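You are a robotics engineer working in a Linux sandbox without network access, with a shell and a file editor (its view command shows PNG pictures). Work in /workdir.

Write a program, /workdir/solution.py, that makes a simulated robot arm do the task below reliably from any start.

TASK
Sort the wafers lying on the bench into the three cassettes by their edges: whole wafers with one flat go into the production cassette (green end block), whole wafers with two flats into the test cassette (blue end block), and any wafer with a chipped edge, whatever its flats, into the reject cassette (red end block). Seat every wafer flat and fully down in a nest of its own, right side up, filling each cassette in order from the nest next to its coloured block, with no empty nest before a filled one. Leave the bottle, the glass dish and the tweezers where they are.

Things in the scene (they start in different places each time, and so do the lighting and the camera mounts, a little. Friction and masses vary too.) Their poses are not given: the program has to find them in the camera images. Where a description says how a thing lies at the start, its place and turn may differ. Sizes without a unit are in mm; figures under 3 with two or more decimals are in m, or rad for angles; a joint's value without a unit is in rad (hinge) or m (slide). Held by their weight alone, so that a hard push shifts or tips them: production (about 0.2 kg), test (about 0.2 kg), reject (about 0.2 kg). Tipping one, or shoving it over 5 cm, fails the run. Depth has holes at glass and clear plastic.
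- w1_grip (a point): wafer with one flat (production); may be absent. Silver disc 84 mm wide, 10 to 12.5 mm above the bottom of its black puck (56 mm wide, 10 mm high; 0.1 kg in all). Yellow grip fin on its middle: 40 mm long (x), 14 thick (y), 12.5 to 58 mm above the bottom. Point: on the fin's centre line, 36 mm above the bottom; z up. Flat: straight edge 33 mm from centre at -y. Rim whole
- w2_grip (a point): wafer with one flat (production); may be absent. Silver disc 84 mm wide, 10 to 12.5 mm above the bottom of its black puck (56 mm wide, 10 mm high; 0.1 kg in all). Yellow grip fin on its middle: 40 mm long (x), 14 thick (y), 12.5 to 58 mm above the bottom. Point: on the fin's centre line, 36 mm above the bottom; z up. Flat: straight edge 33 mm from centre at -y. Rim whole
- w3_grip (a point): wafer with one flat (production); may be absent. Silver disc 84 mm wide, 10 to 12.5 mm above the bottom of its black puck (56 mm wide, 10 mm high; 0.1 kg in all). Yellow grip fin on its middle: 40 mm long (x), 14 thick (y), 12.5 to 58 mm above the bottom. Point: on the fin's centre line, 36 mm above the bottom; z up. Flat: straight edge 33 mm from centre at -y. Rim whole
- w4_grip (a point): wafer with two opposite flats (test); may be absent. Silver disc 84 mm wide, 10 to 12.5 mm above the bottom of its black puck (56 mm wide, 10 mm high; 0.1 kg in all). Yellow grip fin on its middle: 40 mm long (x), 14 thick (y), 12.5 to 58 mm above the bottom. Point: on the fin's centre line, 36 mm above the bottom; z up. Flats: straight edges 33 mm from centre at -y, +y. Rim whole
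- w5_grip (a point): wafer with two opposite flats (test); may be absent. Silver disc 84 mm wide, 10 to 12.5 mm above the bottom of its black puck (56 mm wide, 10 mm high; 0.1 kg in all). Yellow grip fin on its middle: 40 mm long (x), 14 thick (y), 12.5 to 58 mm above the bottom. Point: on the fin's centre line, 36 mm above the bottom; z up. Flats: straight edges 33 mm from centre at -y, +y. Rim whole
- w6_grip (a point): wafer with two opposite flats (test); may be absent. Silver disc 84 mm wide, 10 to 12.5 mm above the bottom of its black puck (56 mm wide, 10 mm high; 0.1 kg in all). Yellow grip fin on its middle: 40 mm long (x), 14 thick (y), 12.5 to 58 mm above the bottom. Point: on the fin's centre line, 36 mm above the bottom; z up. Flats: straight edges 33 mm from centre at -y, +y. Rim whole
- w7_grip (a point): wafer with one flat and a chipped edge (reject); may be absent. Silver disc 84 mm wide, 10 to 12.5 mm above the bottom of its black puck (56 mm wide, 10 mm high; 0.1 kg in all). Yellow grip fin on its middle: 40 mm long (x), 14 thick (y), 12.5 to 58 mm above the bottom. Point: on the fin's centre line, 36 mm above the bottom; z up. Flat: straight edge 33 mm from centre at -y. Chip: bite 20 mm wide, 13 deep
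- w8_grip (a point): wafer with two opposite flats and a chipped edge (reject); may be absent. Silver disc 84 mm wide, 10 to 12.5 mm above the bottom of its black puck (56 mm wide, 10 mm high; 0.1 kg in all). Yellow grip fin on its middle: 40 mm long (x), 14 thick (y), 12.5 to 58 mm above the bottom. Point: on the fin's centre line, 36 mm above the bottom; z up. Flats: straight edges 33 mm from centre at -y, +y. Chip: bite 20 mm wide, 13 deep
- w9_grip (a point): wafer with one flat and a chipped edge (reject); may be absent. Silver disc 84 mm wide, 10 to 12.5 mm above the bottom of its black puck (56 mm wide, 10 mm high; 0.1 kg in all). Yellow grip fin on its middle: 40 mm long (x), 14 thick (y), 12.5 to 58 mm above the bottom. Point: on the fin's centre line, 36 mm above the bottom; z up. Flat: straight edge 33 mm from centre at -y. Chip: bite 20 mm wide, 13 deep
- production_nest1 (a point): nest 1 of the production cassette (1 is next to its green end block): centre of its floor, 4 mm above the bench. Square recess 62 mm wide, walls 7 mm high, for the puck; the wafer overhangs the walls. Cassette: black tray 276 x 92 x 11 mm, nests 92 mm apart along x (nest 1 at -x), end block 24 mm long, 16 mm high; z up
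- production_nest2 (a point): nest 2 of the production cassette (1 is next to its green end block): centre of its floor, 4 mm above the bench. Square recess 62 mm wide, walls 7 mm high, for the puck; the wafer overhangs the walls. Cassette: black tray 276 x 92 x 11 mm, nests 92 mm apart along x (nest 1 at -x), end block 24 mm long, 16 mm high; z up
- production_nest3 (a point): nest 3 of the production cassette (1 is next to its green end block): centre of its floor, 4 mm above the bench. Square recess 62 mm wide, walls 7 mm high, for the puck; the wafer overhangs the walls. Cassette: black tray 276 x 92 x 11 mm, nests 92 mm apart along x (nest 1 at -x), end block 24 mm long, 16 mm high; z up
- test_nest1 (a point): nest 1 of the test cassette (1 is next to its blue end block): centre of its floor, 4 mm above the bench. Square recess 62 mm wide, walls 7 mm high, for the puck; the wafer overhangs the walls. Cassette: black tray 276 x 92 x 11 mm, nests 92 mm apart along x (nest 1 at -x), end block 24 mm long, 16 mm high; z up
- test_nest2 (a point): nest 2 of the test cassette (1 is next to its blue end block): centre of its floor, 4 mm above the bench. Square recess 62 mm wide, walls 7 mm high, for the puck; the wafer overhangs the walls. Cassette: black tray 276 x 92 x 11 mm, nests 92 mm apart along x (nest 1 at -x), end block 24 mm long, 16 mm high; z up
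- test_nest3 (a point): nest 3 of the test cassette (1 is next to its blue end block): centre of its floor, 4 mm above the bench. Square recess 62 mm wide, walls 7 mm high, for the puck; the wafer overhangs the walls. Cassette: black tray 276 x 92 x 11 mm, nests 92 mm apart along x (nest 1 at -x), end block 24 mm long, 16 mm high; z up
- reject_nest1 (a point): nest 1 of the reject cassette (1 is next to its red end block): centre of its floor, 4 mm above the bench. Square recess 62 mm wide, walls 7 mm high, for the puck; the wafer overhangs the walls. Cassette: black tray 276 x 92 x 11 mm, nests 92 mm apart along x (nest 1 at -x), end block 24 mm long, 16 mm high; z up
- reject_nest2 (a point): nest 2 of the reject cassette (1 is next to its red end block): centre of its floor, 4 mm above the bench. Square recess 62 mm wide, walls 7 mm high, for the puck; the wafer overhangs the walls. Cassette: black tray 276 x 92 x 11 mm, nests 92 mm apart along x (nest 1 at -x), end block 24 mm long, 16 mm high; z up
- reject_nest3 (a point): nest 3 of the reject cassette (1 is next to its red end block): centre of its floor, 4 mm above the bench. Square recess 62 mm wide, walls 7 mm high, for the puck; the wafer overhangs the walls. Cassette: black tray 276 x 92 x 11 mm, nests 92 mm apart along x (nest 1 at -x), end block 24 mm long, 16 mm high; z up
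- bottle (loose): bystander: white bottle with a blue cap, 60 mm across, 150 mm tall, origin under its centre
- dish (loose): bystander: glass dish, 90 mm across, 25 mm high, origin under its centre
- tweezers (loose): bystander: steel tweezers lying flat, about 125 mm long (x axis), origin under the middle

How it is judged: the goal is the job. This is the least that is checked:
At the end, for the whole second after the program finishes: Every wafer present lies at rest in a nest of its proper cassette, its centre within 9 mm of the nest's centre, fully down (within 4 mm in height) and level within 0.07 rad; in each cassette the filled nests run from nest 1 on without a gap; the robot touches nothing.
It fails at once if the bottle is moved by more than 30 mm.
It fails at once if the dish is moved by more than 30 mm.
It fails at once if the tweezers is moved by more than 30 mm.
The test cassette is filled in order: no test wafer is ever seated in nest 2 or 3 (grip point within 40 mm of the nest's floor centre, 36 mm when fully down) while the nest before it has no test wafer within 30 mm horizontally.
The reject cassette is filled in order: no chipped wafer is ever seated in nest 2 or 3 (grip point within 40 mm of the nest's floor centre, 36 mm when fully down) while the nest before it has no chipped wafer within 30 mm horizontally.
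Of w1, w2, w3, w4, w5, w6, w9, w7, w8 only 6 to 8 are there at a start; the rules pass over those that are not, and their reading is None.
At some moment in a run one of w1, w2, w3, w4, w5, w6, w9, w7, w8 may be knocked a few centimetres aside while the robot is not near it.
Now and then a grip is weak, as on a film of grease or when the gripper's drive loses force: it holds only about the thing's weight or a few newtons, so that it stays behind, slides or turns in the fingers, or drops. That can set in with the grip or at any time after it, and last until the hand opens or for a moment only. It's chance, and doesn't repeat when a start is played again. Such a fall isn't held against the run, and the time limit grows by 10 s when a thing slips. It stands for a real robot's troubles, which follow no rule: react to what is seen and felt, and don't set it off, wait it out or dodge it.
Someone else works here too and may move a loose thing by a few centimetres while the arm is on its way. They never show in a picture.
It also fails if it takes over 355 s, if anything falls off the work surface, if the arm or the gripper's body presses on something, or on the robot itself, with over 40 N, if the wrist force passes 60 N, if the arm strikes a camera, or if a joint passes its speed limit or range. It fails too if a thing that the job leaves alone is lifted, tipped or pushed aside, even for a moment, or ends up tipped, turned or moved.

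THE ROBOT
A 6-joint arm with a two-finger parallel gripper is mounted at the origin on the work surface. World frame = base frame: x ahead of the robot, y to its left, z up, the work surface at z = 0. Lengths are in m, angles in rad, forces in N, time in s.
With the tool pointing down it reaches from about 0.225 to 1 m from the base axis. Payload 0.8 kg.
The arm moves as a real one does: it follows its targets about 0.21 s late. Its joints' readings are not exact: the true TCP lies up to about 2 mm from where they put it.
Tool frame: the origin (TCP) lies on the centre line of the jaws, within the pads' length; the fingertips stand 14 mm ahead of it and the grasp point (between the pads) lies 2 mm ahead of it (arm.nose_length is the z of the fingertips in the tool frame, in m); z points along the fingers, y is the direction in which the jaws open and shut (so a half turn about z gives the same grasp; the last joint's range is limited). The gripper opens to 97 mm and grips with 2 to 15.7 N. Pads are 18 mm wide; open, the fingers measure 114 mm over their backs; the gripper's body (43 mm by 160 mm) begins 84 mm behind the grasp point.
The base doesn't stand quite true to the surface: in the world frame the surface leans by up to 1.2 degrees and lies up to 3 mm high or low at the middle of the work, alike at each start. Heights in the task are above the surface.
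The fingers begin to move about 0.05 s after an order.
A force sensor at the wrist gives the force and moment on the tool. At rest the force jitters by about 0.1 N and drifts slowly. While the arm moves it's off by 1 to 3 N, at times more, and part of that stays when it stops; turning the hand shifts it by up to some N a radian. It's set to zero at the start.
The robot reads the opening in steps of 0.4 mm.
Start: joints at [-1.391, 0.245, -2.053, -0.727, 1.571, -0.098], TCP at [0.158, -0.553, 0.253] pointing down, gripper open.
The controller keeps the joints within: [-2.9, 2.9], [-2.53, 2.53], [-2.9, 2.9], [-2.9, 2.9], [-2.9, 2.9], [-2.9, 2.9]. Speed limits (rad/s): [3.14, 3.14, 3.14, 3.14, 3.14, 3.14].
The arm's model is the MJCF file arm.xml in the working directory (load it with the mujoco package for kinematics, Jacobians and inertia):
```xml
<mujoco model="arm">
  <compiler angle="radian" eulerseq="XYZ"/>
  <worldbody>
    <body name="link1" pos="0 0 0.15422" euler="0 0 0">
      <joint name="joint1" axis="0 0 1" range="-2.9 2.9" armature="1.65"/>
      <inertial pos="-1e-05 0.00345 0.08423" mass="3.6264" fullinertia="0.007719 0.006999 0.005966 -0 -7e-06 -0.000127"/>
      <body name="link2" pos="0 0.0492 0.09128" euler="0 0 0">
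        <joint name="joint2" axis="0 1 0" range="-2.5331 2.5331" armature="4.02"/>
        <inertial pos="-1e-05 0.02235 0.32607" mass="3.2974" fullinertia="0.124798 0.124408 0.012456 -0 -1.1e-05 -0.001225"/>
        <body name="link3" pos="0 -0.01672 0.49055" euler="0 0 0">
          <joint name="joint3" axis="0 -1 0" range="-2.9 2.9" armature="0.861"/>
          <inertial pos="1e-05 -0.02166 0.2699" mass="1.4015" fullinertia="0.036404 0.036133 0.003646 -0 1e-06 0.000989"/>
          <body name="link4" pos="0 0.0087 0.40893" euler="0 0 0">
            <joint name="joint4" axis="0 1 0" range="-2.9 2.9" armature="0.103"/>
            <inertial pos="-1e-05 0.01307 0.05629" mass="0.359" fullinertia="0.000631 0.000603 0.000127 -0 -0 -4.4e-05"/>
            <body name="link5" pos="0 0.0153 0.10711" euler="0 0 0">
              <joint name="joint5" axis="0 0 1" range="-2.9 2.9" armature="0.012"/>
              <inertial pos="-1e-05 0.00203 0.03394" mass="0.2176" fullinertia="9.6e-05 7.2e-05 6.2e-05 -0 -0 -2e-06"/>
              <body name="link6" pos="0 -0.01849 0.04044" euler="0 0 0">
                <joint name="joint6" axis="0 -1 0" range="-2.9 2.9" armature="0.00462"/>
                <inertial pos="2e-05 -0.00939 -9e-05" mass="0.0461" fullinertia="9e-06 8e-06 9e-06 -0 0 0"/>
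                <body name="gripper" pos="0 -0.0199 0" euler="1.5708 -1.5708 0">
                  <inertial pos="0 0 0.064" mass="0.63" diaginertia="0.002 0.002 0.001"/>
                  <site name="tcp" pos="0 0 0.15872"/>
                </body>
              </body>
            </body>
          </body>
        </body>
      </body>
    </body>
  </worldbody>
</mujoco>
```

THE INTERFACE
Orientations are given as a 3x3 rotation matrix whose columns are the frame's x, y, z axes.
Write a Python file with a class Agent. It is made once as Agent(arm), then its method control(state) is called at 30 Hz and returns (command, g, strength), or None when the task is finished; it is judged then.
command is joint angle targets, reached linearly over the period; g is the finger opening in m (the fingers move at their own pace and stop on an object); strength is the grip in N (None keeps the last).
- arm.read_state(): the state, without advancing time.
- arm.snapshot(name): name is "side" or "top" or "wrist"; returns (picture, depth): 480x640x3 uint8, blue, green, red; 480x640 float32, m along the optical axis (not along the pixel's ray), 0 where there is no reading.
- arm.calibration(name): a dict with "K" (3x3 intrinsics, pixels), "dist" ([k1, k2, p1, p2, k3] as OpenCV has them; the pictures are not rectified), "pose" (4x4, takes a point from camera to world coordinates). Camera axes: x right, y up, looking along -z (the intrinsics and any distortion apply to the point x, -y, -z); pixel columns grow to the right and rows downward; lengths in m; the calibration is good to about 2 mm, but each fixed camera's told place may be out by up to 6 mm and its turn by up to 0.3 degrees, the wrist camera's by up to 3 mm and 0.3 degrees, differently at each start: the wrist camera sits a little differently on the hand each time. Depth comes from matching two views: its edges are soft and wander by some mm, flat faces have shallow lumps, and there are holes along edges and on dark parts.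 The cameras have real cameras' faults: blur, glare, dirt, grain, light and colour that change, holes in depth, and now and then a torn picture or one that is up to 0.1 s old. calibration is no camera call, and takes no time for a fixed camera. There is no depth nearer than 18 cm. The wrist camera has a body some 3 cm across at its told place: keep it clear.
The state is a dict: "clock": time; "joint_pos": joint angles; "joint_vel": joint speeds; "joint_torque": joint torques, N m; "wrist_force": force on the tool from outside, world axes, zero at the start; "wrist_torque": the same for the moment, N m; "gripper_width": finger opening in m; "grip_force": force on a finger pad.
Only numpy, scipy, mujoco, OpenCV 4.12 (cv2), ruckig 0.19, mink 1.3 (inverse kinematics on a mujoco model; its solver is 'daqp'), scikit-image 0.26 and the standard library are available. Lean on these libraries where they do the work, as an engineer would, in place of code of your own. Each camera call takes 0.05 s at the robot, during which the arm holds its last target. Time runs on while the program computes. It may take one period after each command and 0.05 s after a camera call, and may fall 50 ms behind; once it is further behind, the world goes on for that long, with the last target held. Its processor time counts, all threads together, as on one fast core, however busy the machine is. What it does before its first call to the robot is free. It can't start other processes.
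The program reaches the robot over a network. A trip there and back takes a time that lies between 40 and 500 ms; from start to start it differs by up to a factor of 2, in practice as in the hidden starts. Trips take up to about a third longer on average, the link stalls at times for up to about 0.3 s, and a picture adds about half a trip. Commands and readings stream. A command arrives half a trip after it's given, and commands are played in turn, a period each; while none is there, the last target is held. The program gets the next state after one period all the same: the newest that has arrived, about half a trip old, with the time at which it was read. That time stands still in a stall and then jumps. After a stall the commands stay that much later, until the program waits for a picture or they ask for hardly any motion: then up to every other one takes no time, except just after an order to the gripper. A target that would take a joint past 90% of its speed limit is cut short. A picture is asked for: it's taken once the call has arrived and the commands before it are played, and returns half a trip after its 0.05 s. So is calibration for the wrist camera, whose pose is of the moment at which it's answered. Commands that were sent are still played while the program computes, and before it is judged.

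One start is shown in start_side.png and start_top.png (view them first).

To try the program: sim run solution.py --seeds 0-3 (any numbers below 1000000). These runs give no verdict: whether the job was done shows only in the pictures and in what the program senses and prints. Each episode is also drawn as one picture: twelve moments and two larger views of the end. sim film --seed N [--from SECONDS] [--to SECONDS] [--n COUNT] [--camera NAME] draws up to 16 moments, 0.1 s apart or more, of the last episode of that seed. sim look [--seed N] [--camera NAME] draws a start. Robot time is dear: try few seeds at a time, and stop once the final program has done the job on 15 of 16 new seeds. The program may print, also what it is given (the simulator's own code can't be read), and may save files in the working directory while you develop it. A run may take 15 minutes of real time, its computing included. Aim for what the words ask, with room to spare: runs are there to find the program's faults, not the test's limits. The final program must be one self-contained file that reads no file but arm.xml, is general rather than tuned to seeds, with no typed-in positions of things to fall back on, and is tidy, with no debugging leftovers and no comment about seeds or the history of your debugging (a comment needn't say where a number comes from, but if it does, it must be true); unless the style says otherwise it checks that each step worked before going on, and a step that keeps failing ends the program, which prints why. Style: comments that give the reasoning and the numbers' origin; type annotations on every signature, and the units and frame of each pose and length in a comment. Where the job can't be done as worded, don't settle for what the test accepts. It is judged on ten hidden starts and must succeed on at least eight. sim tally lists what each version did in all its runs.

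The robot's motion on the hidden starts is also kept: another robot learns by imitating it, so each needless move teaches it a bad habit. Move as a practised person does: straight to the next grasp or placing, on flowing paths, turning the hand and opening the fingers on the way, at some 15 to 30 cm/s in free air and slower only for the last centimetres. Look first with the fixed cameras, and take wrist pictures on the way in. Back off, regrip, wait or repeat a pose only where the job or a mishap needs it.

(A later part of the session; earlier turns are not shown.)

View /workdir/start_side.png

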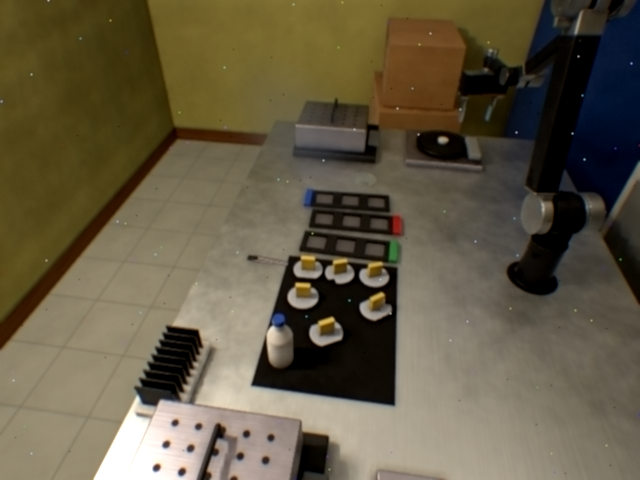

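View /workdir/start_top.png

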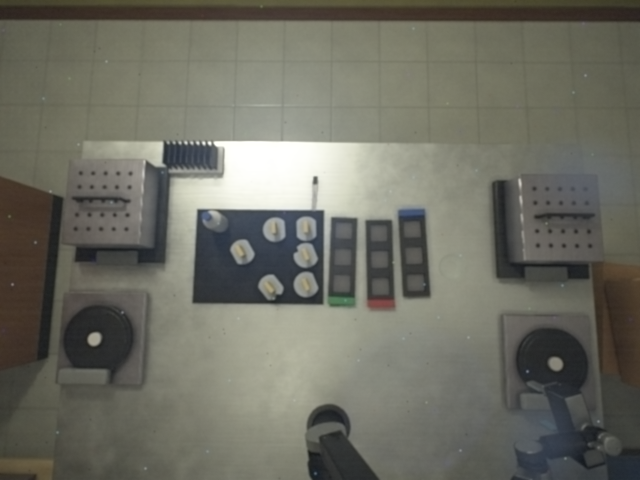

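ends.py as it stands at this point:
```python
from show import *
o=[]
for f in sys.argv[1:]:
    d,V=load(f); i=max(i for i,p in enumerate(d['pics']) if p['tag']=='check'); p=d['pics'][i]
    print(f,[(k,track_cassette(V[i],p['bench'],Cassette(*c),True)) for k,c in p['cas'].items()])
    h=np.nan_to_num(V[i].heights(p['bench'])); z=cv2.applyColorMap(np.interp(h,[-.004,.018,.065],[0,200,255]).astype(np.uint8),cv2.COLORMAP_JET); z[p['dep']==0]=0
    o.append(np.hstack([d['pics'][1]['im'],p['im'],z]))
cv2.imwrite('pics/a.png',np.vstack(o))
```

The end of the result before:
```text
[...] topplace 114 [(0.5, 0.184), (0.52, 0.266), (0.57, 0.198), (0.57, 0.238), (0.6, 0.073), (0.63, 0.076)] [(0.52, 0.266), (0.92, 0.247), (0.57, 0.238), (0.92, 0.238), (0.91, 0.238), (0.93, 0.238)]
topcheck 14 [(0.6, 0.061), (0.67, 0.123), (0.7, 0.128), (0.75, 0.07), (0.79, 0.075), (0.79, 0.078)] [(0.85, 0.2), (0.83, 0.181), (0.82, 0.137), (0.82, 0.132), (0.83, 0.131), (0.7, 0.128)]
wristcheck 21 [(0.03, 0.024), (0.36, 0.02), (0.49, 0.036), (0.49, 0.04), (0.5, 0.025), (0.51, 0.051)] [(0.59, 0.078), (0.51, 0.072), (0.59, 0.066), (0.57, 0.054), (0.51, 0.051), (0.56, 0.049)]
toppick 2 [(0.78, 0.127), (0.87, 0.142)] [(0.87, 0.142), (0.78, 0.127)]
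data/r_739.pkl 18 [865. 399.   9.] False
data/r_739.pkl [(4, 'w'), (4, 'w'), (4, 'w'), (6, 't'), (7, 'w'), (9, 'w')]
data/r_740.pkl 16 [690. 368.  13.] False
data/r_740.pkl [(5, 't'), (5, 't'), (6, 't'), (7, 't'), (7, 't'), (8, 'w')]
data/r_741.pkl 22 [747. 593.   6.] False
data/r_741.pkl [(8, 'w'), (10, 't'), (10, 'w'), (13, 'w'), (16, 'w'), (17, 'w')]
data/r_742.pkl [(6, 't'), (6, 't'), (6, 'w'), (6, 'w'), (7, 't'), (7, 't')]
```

```bash
cd /workdir; cat > mont.py <<'E'
import cv2,sys,glob,os,numpy as np
o=[]
for s in sys.argv[1:]:
    f=max(glob.glob(f'pics/film_*_{s}.png'),key=os.path.getmtime); im=cv2.imread(f)
    a=cv2.resize(im[675:975,120:480],(540,450),interpolation=cv2.INTER_CUBIC)
    b=np.vstack([im[0:225,60:260],im[450:675,960:1160]])
    o.append(cv2.putText(np.hstack([a,b,im[675:1125,750:1060]]),s,(5,30),0,1,(0,0,255),2))
cv2.imwrite('pics/a.png',np.vstack([np.hstack(o[i:i+2]) for i in range(0,len(o),2)]))
E
sim run solution.py --seeds 1000-1003 | grep -v drawn; python mont.py 1000 1001 1002 1003
```

View /workdir/pics/a.png

```text
seed 1000: ran (75.48 s, 0.64 s of it while the program computed)
  peaks (forces smoothed over 0.04 s; joint_speed as a share of its limit): {'wrist_N': 4.19, 'joint_speed': 0.36}; upsets: ['w1 was moved 30 mm at 3.4 s', 'w1 knocked at 62.8 s']
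  printed:
    A test wafer slipped from the fingers.
    Sorted: 2 reject, 2 test, 3 production
seed 1001: ran (79.7 s, 0.62 s of it while the program computed)
  peaks (forces smoothed over 0.04 s; joint_speed as a share of its limit): {'wrist_N': 5.59, 'joint_speed': 0.44}; upsets: ['w1 was moved 31 mm at 3.8 s', 'w3 knocked at 61.6 s']
  printed:
    Sorted: 2 test, 3 reject, 3 production
seed 1002: ran (72.17 s, 0.62 s of it while the program computed)
  peaks (forces smoothed over 0.04 s; joint_speed as a share of its limit): {'wrist_N': 6.44, 'joint_speed': 0.27}; upsets: ['w1 knocked at 53.3 s']
  printed:
    A reject wafer slipped from the fingers.
    Sorted: 3 production, 2 reject, 2 test
seed 1003: ran (90.48 s, 0.62 s of it while the program computed)
  peaks (forces smoothed over 0.04 s; joint_speed as a share of its limit): {'wrist_N': 6.38, 'joint_speed': 0.36}; upsets: ['w5 knocked at 11.2 s', 'w1 was moved 34 mm at 12.7 s']
  printed:
    A reject wafer slipped from the fingers.
    A test wafer slipped from the fingers.
    Sorted: 3 reject, 2 production, 3 test
4 run
```

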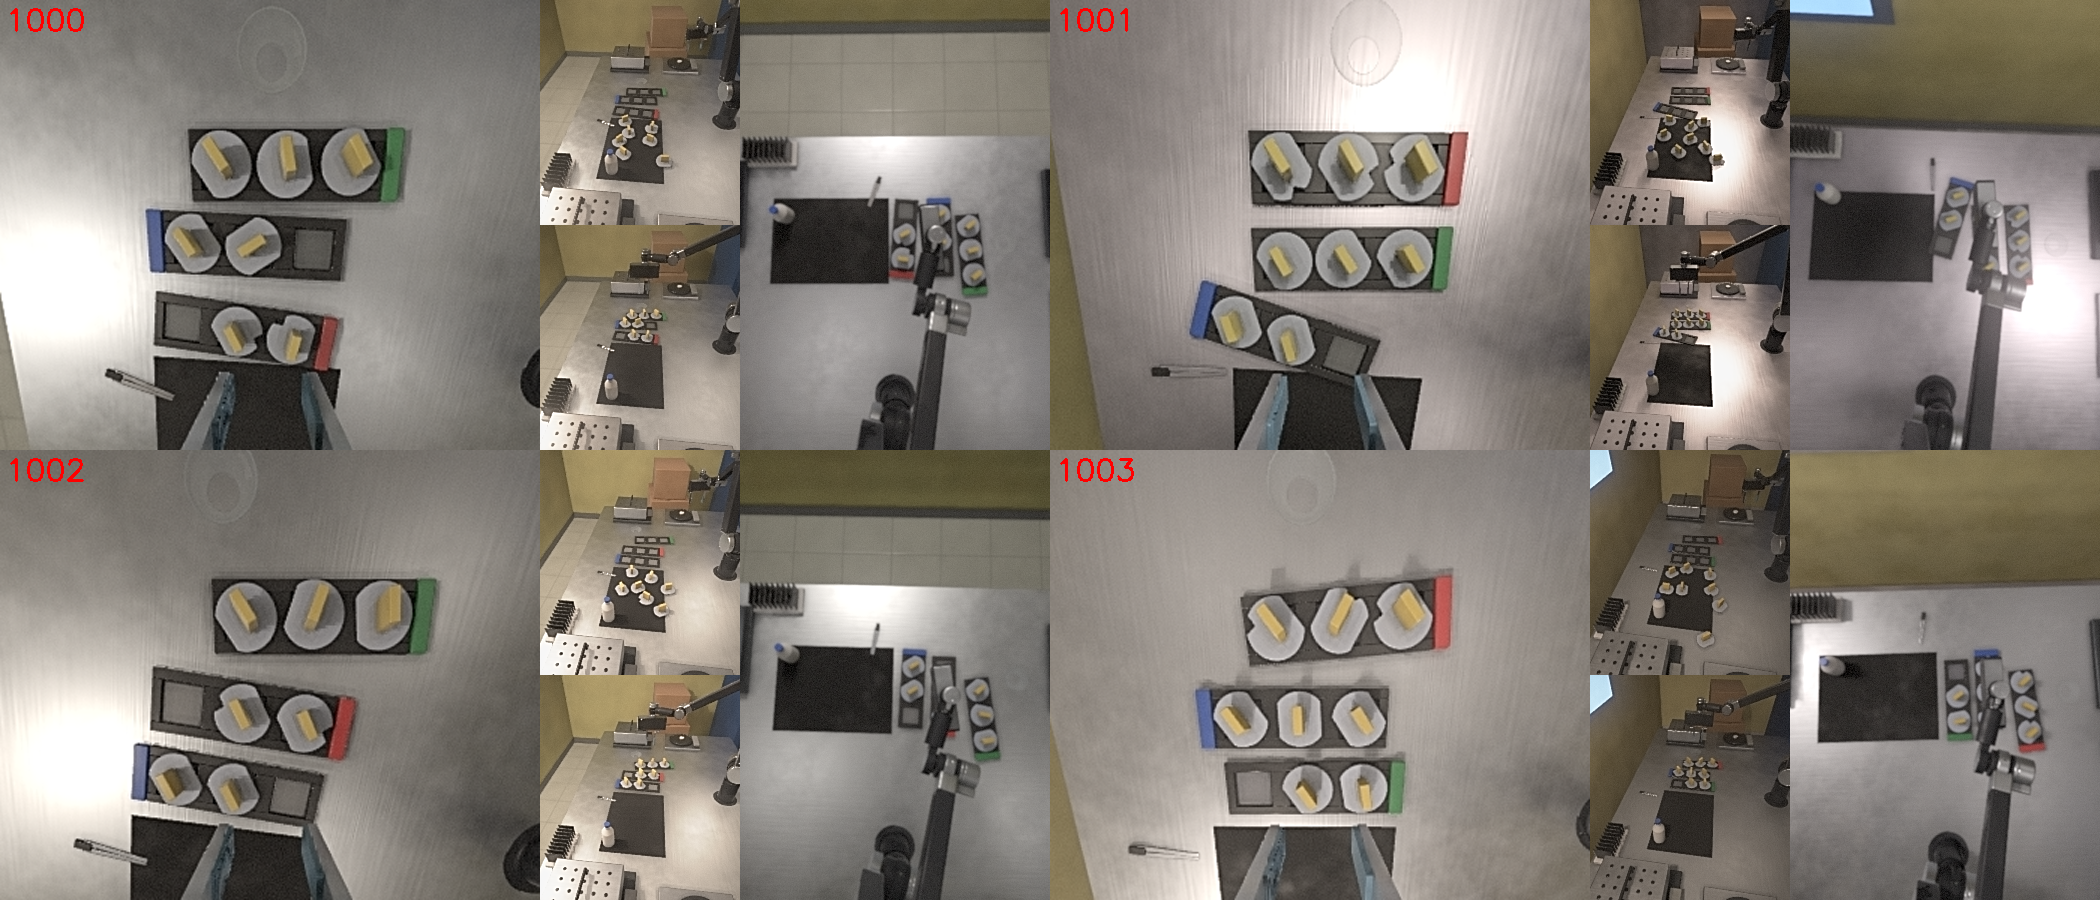

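```bash
cd /workdir; sim run solution.py --seeds 1004-1009 | grep -v drawn; python mont.py $(seq 1004 1009)
```

View /workdir/pics/a.png

```text
seed 1004: ran (70.45 s, 0.58 s of it while the program computed)
  peaks (forces smoothed over 0.04 s; joint_speed as a share of its limit): {'wrist_N': 5.37, 'joint_speed': 0.37}; upsets: ['w1 was moved 32 mm at 3.4 s', 'w8 knocked at 10.4 s']
  printed:
    Sorted: 3 test, 2 reject, 2 production
seed 1005: ran (56.69 s, 0.56 s of it while the program computed)
  peaks (forces smoothed over 0.04 s; joint_speed as a share of its limit): {'wrist_N': 5.45, 'joint_speed': 0.28}
  printed:
    Sorted: 2 test, 1 production, 3 reject
seed 1006: ran (68.14 s, 0.63 s of it while the program computed)
  peaks (forces smoothed over 0.04 s; joint_speed as a share of its limit): {'wrist_N': 4.59, 'joint_speed': 0.37}; upsets: ['w1 was moved 27 mm at 4.3 s', 'w4 knocked at 41.2 s']
  printed:
    Sorted: 1 test, 2 production, 3 reject
seed 1007: ran (73.88 s, 0.56 s of it while the program computed)
  peaks (forces smoothed over 0.04 s; joint_speed as a share of its limit): {'wrist_N': 5.16, 'joint_speed': 0.4}; upsets: ['w1 was moved 19 mm at 3.7 s', 'w2 knocked at 27.2 s']
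  printed:
    A production wafer slipped from the fingers.
    A production wafer slipped from the fingers.
    Sorted: 3 production, 2 test, 1 reject
seed 1008: ran (63.79 s, 0.56 s of it while the program computed)
  peaks (forces smoothed over 0.04 s; joint_speed as a share of its limit): {'wrist_N': 5.23, 'joint_speed': 0.38}; upsets: ['w1 was moved 19 mm at 3.8 s', 'w9 knocked at 19.3 s']
  printed:
    A reject wafer slipped from the fingers.
    Sorted: 1 test, 2 production, 3 reject
seed 1009: ran (69.73 s, 0.56 s of it while the program computed)
  peaks (forces smoothed over 0.04 s; joint_speed as a share of its limit): {'wrist_N': 5.47, 'joint_speed': 0.31}; upsets: ['w1 was moved 32 mm at 6.1 s', 'w1 knocked at 8.0 s']
  printed:
    Sorted: 3 test, 1 production, 3 reject
6 run
```

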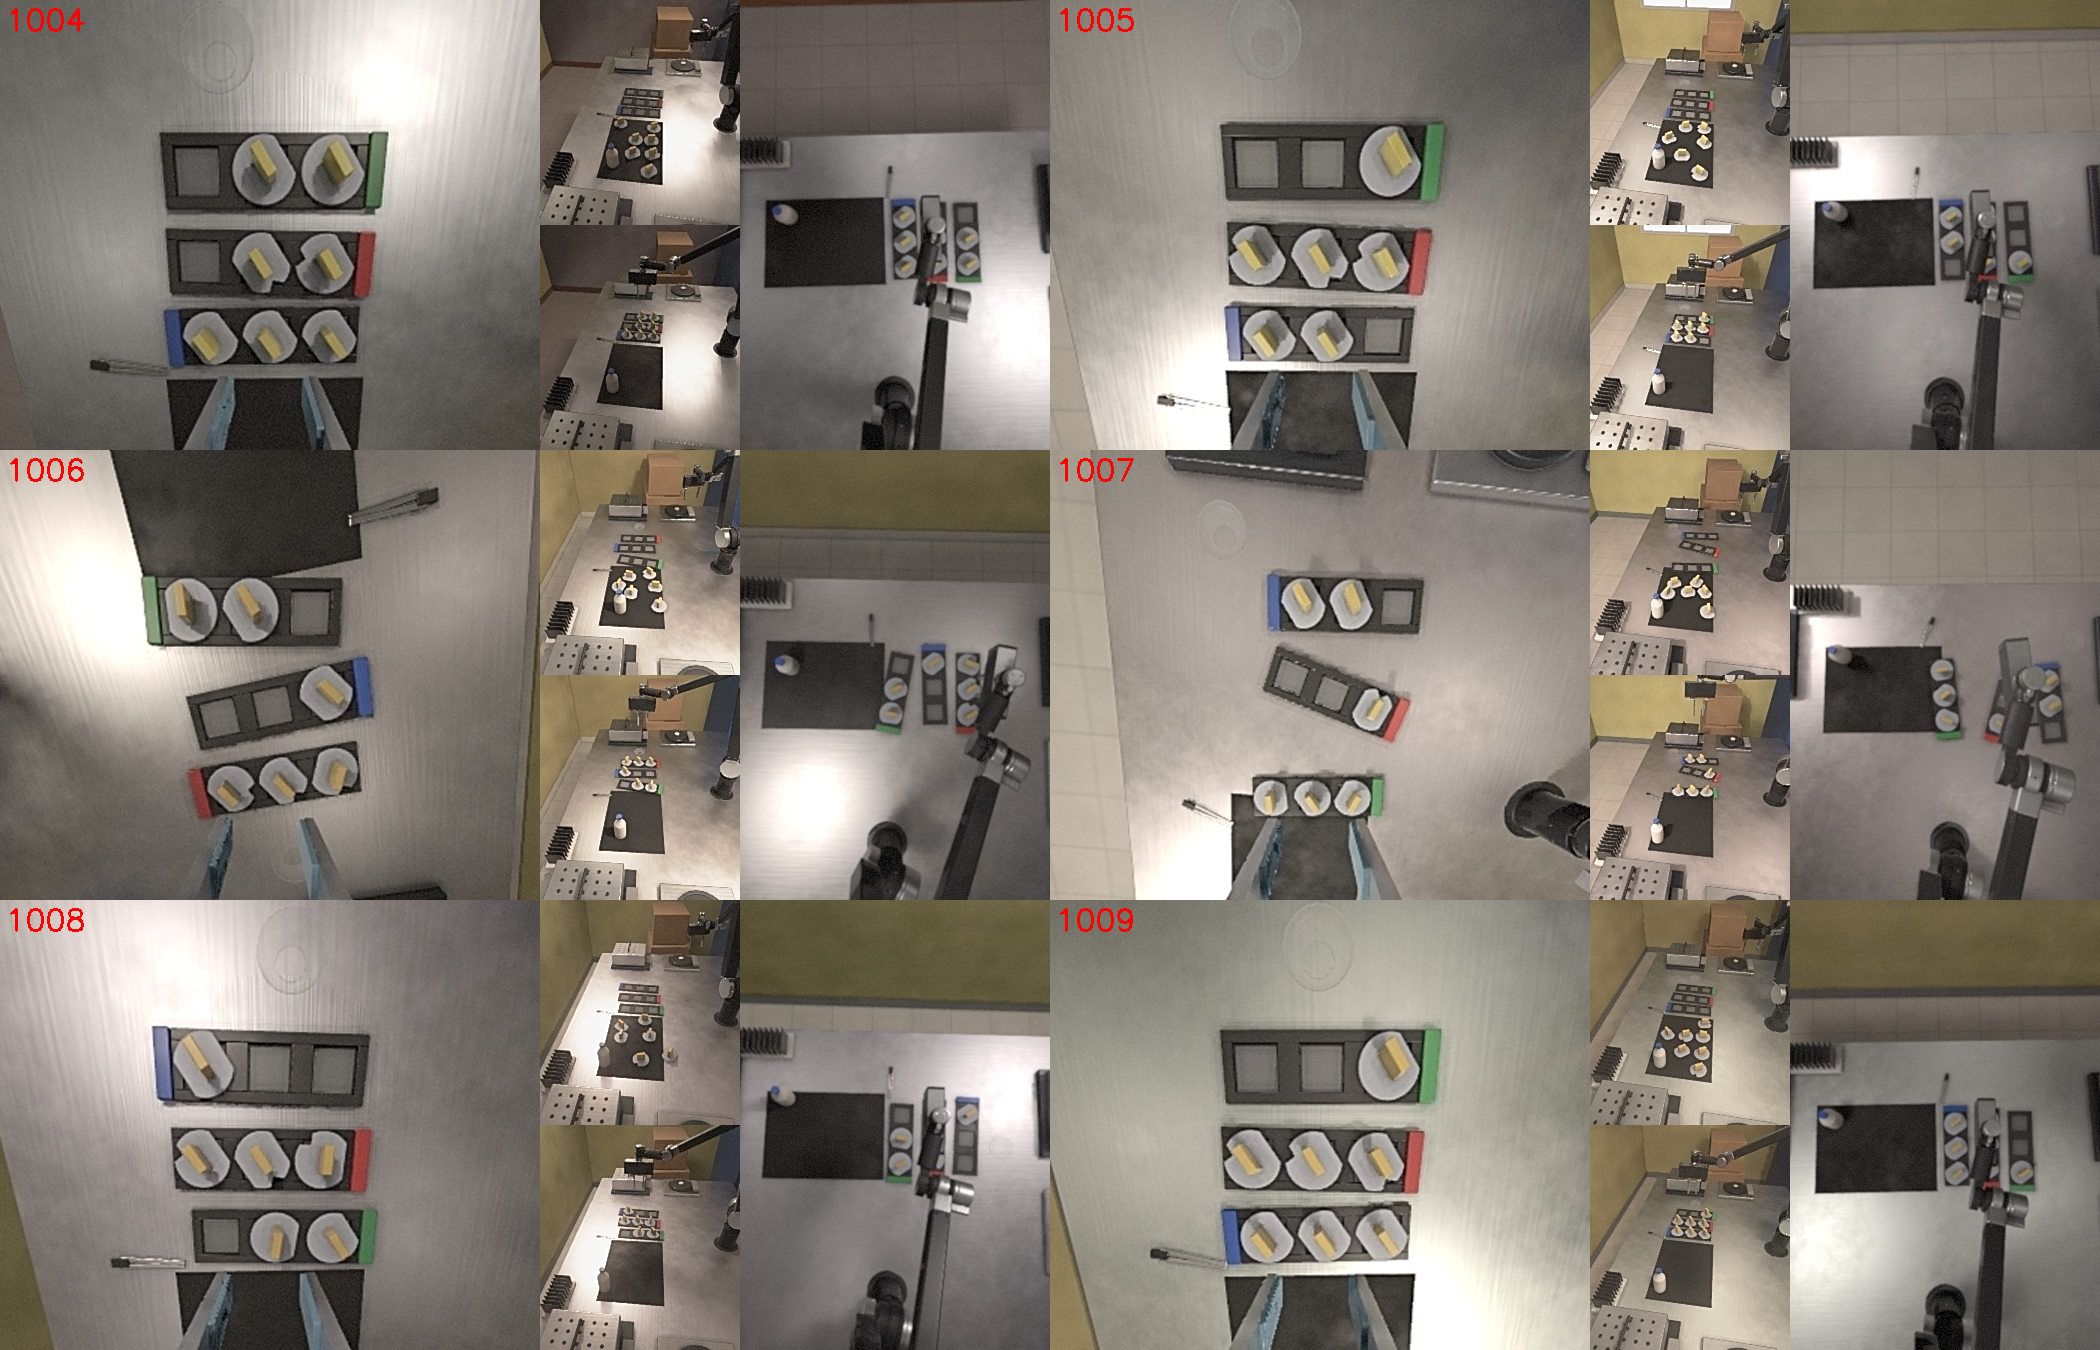

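```bash
cd /workdir; sim film --seed 1006 --from 38 --to 68 --n 16 --camera wrist; cp $(ls -t pics/part*.png | sed -n 1p) /tmp/b.png; sim film --seed 1006 --from 3 --to 36 --n 16 --camera wrist; cp $(ls -t pics/part*.png | sed -n 1p) /tmp/a.png
```

View /tmp/b.png

View /tmp/a.png

```text
picture: /workdir/pics/part_3_1006.png
picture: /workdir/pics/part_4_1006.png
```

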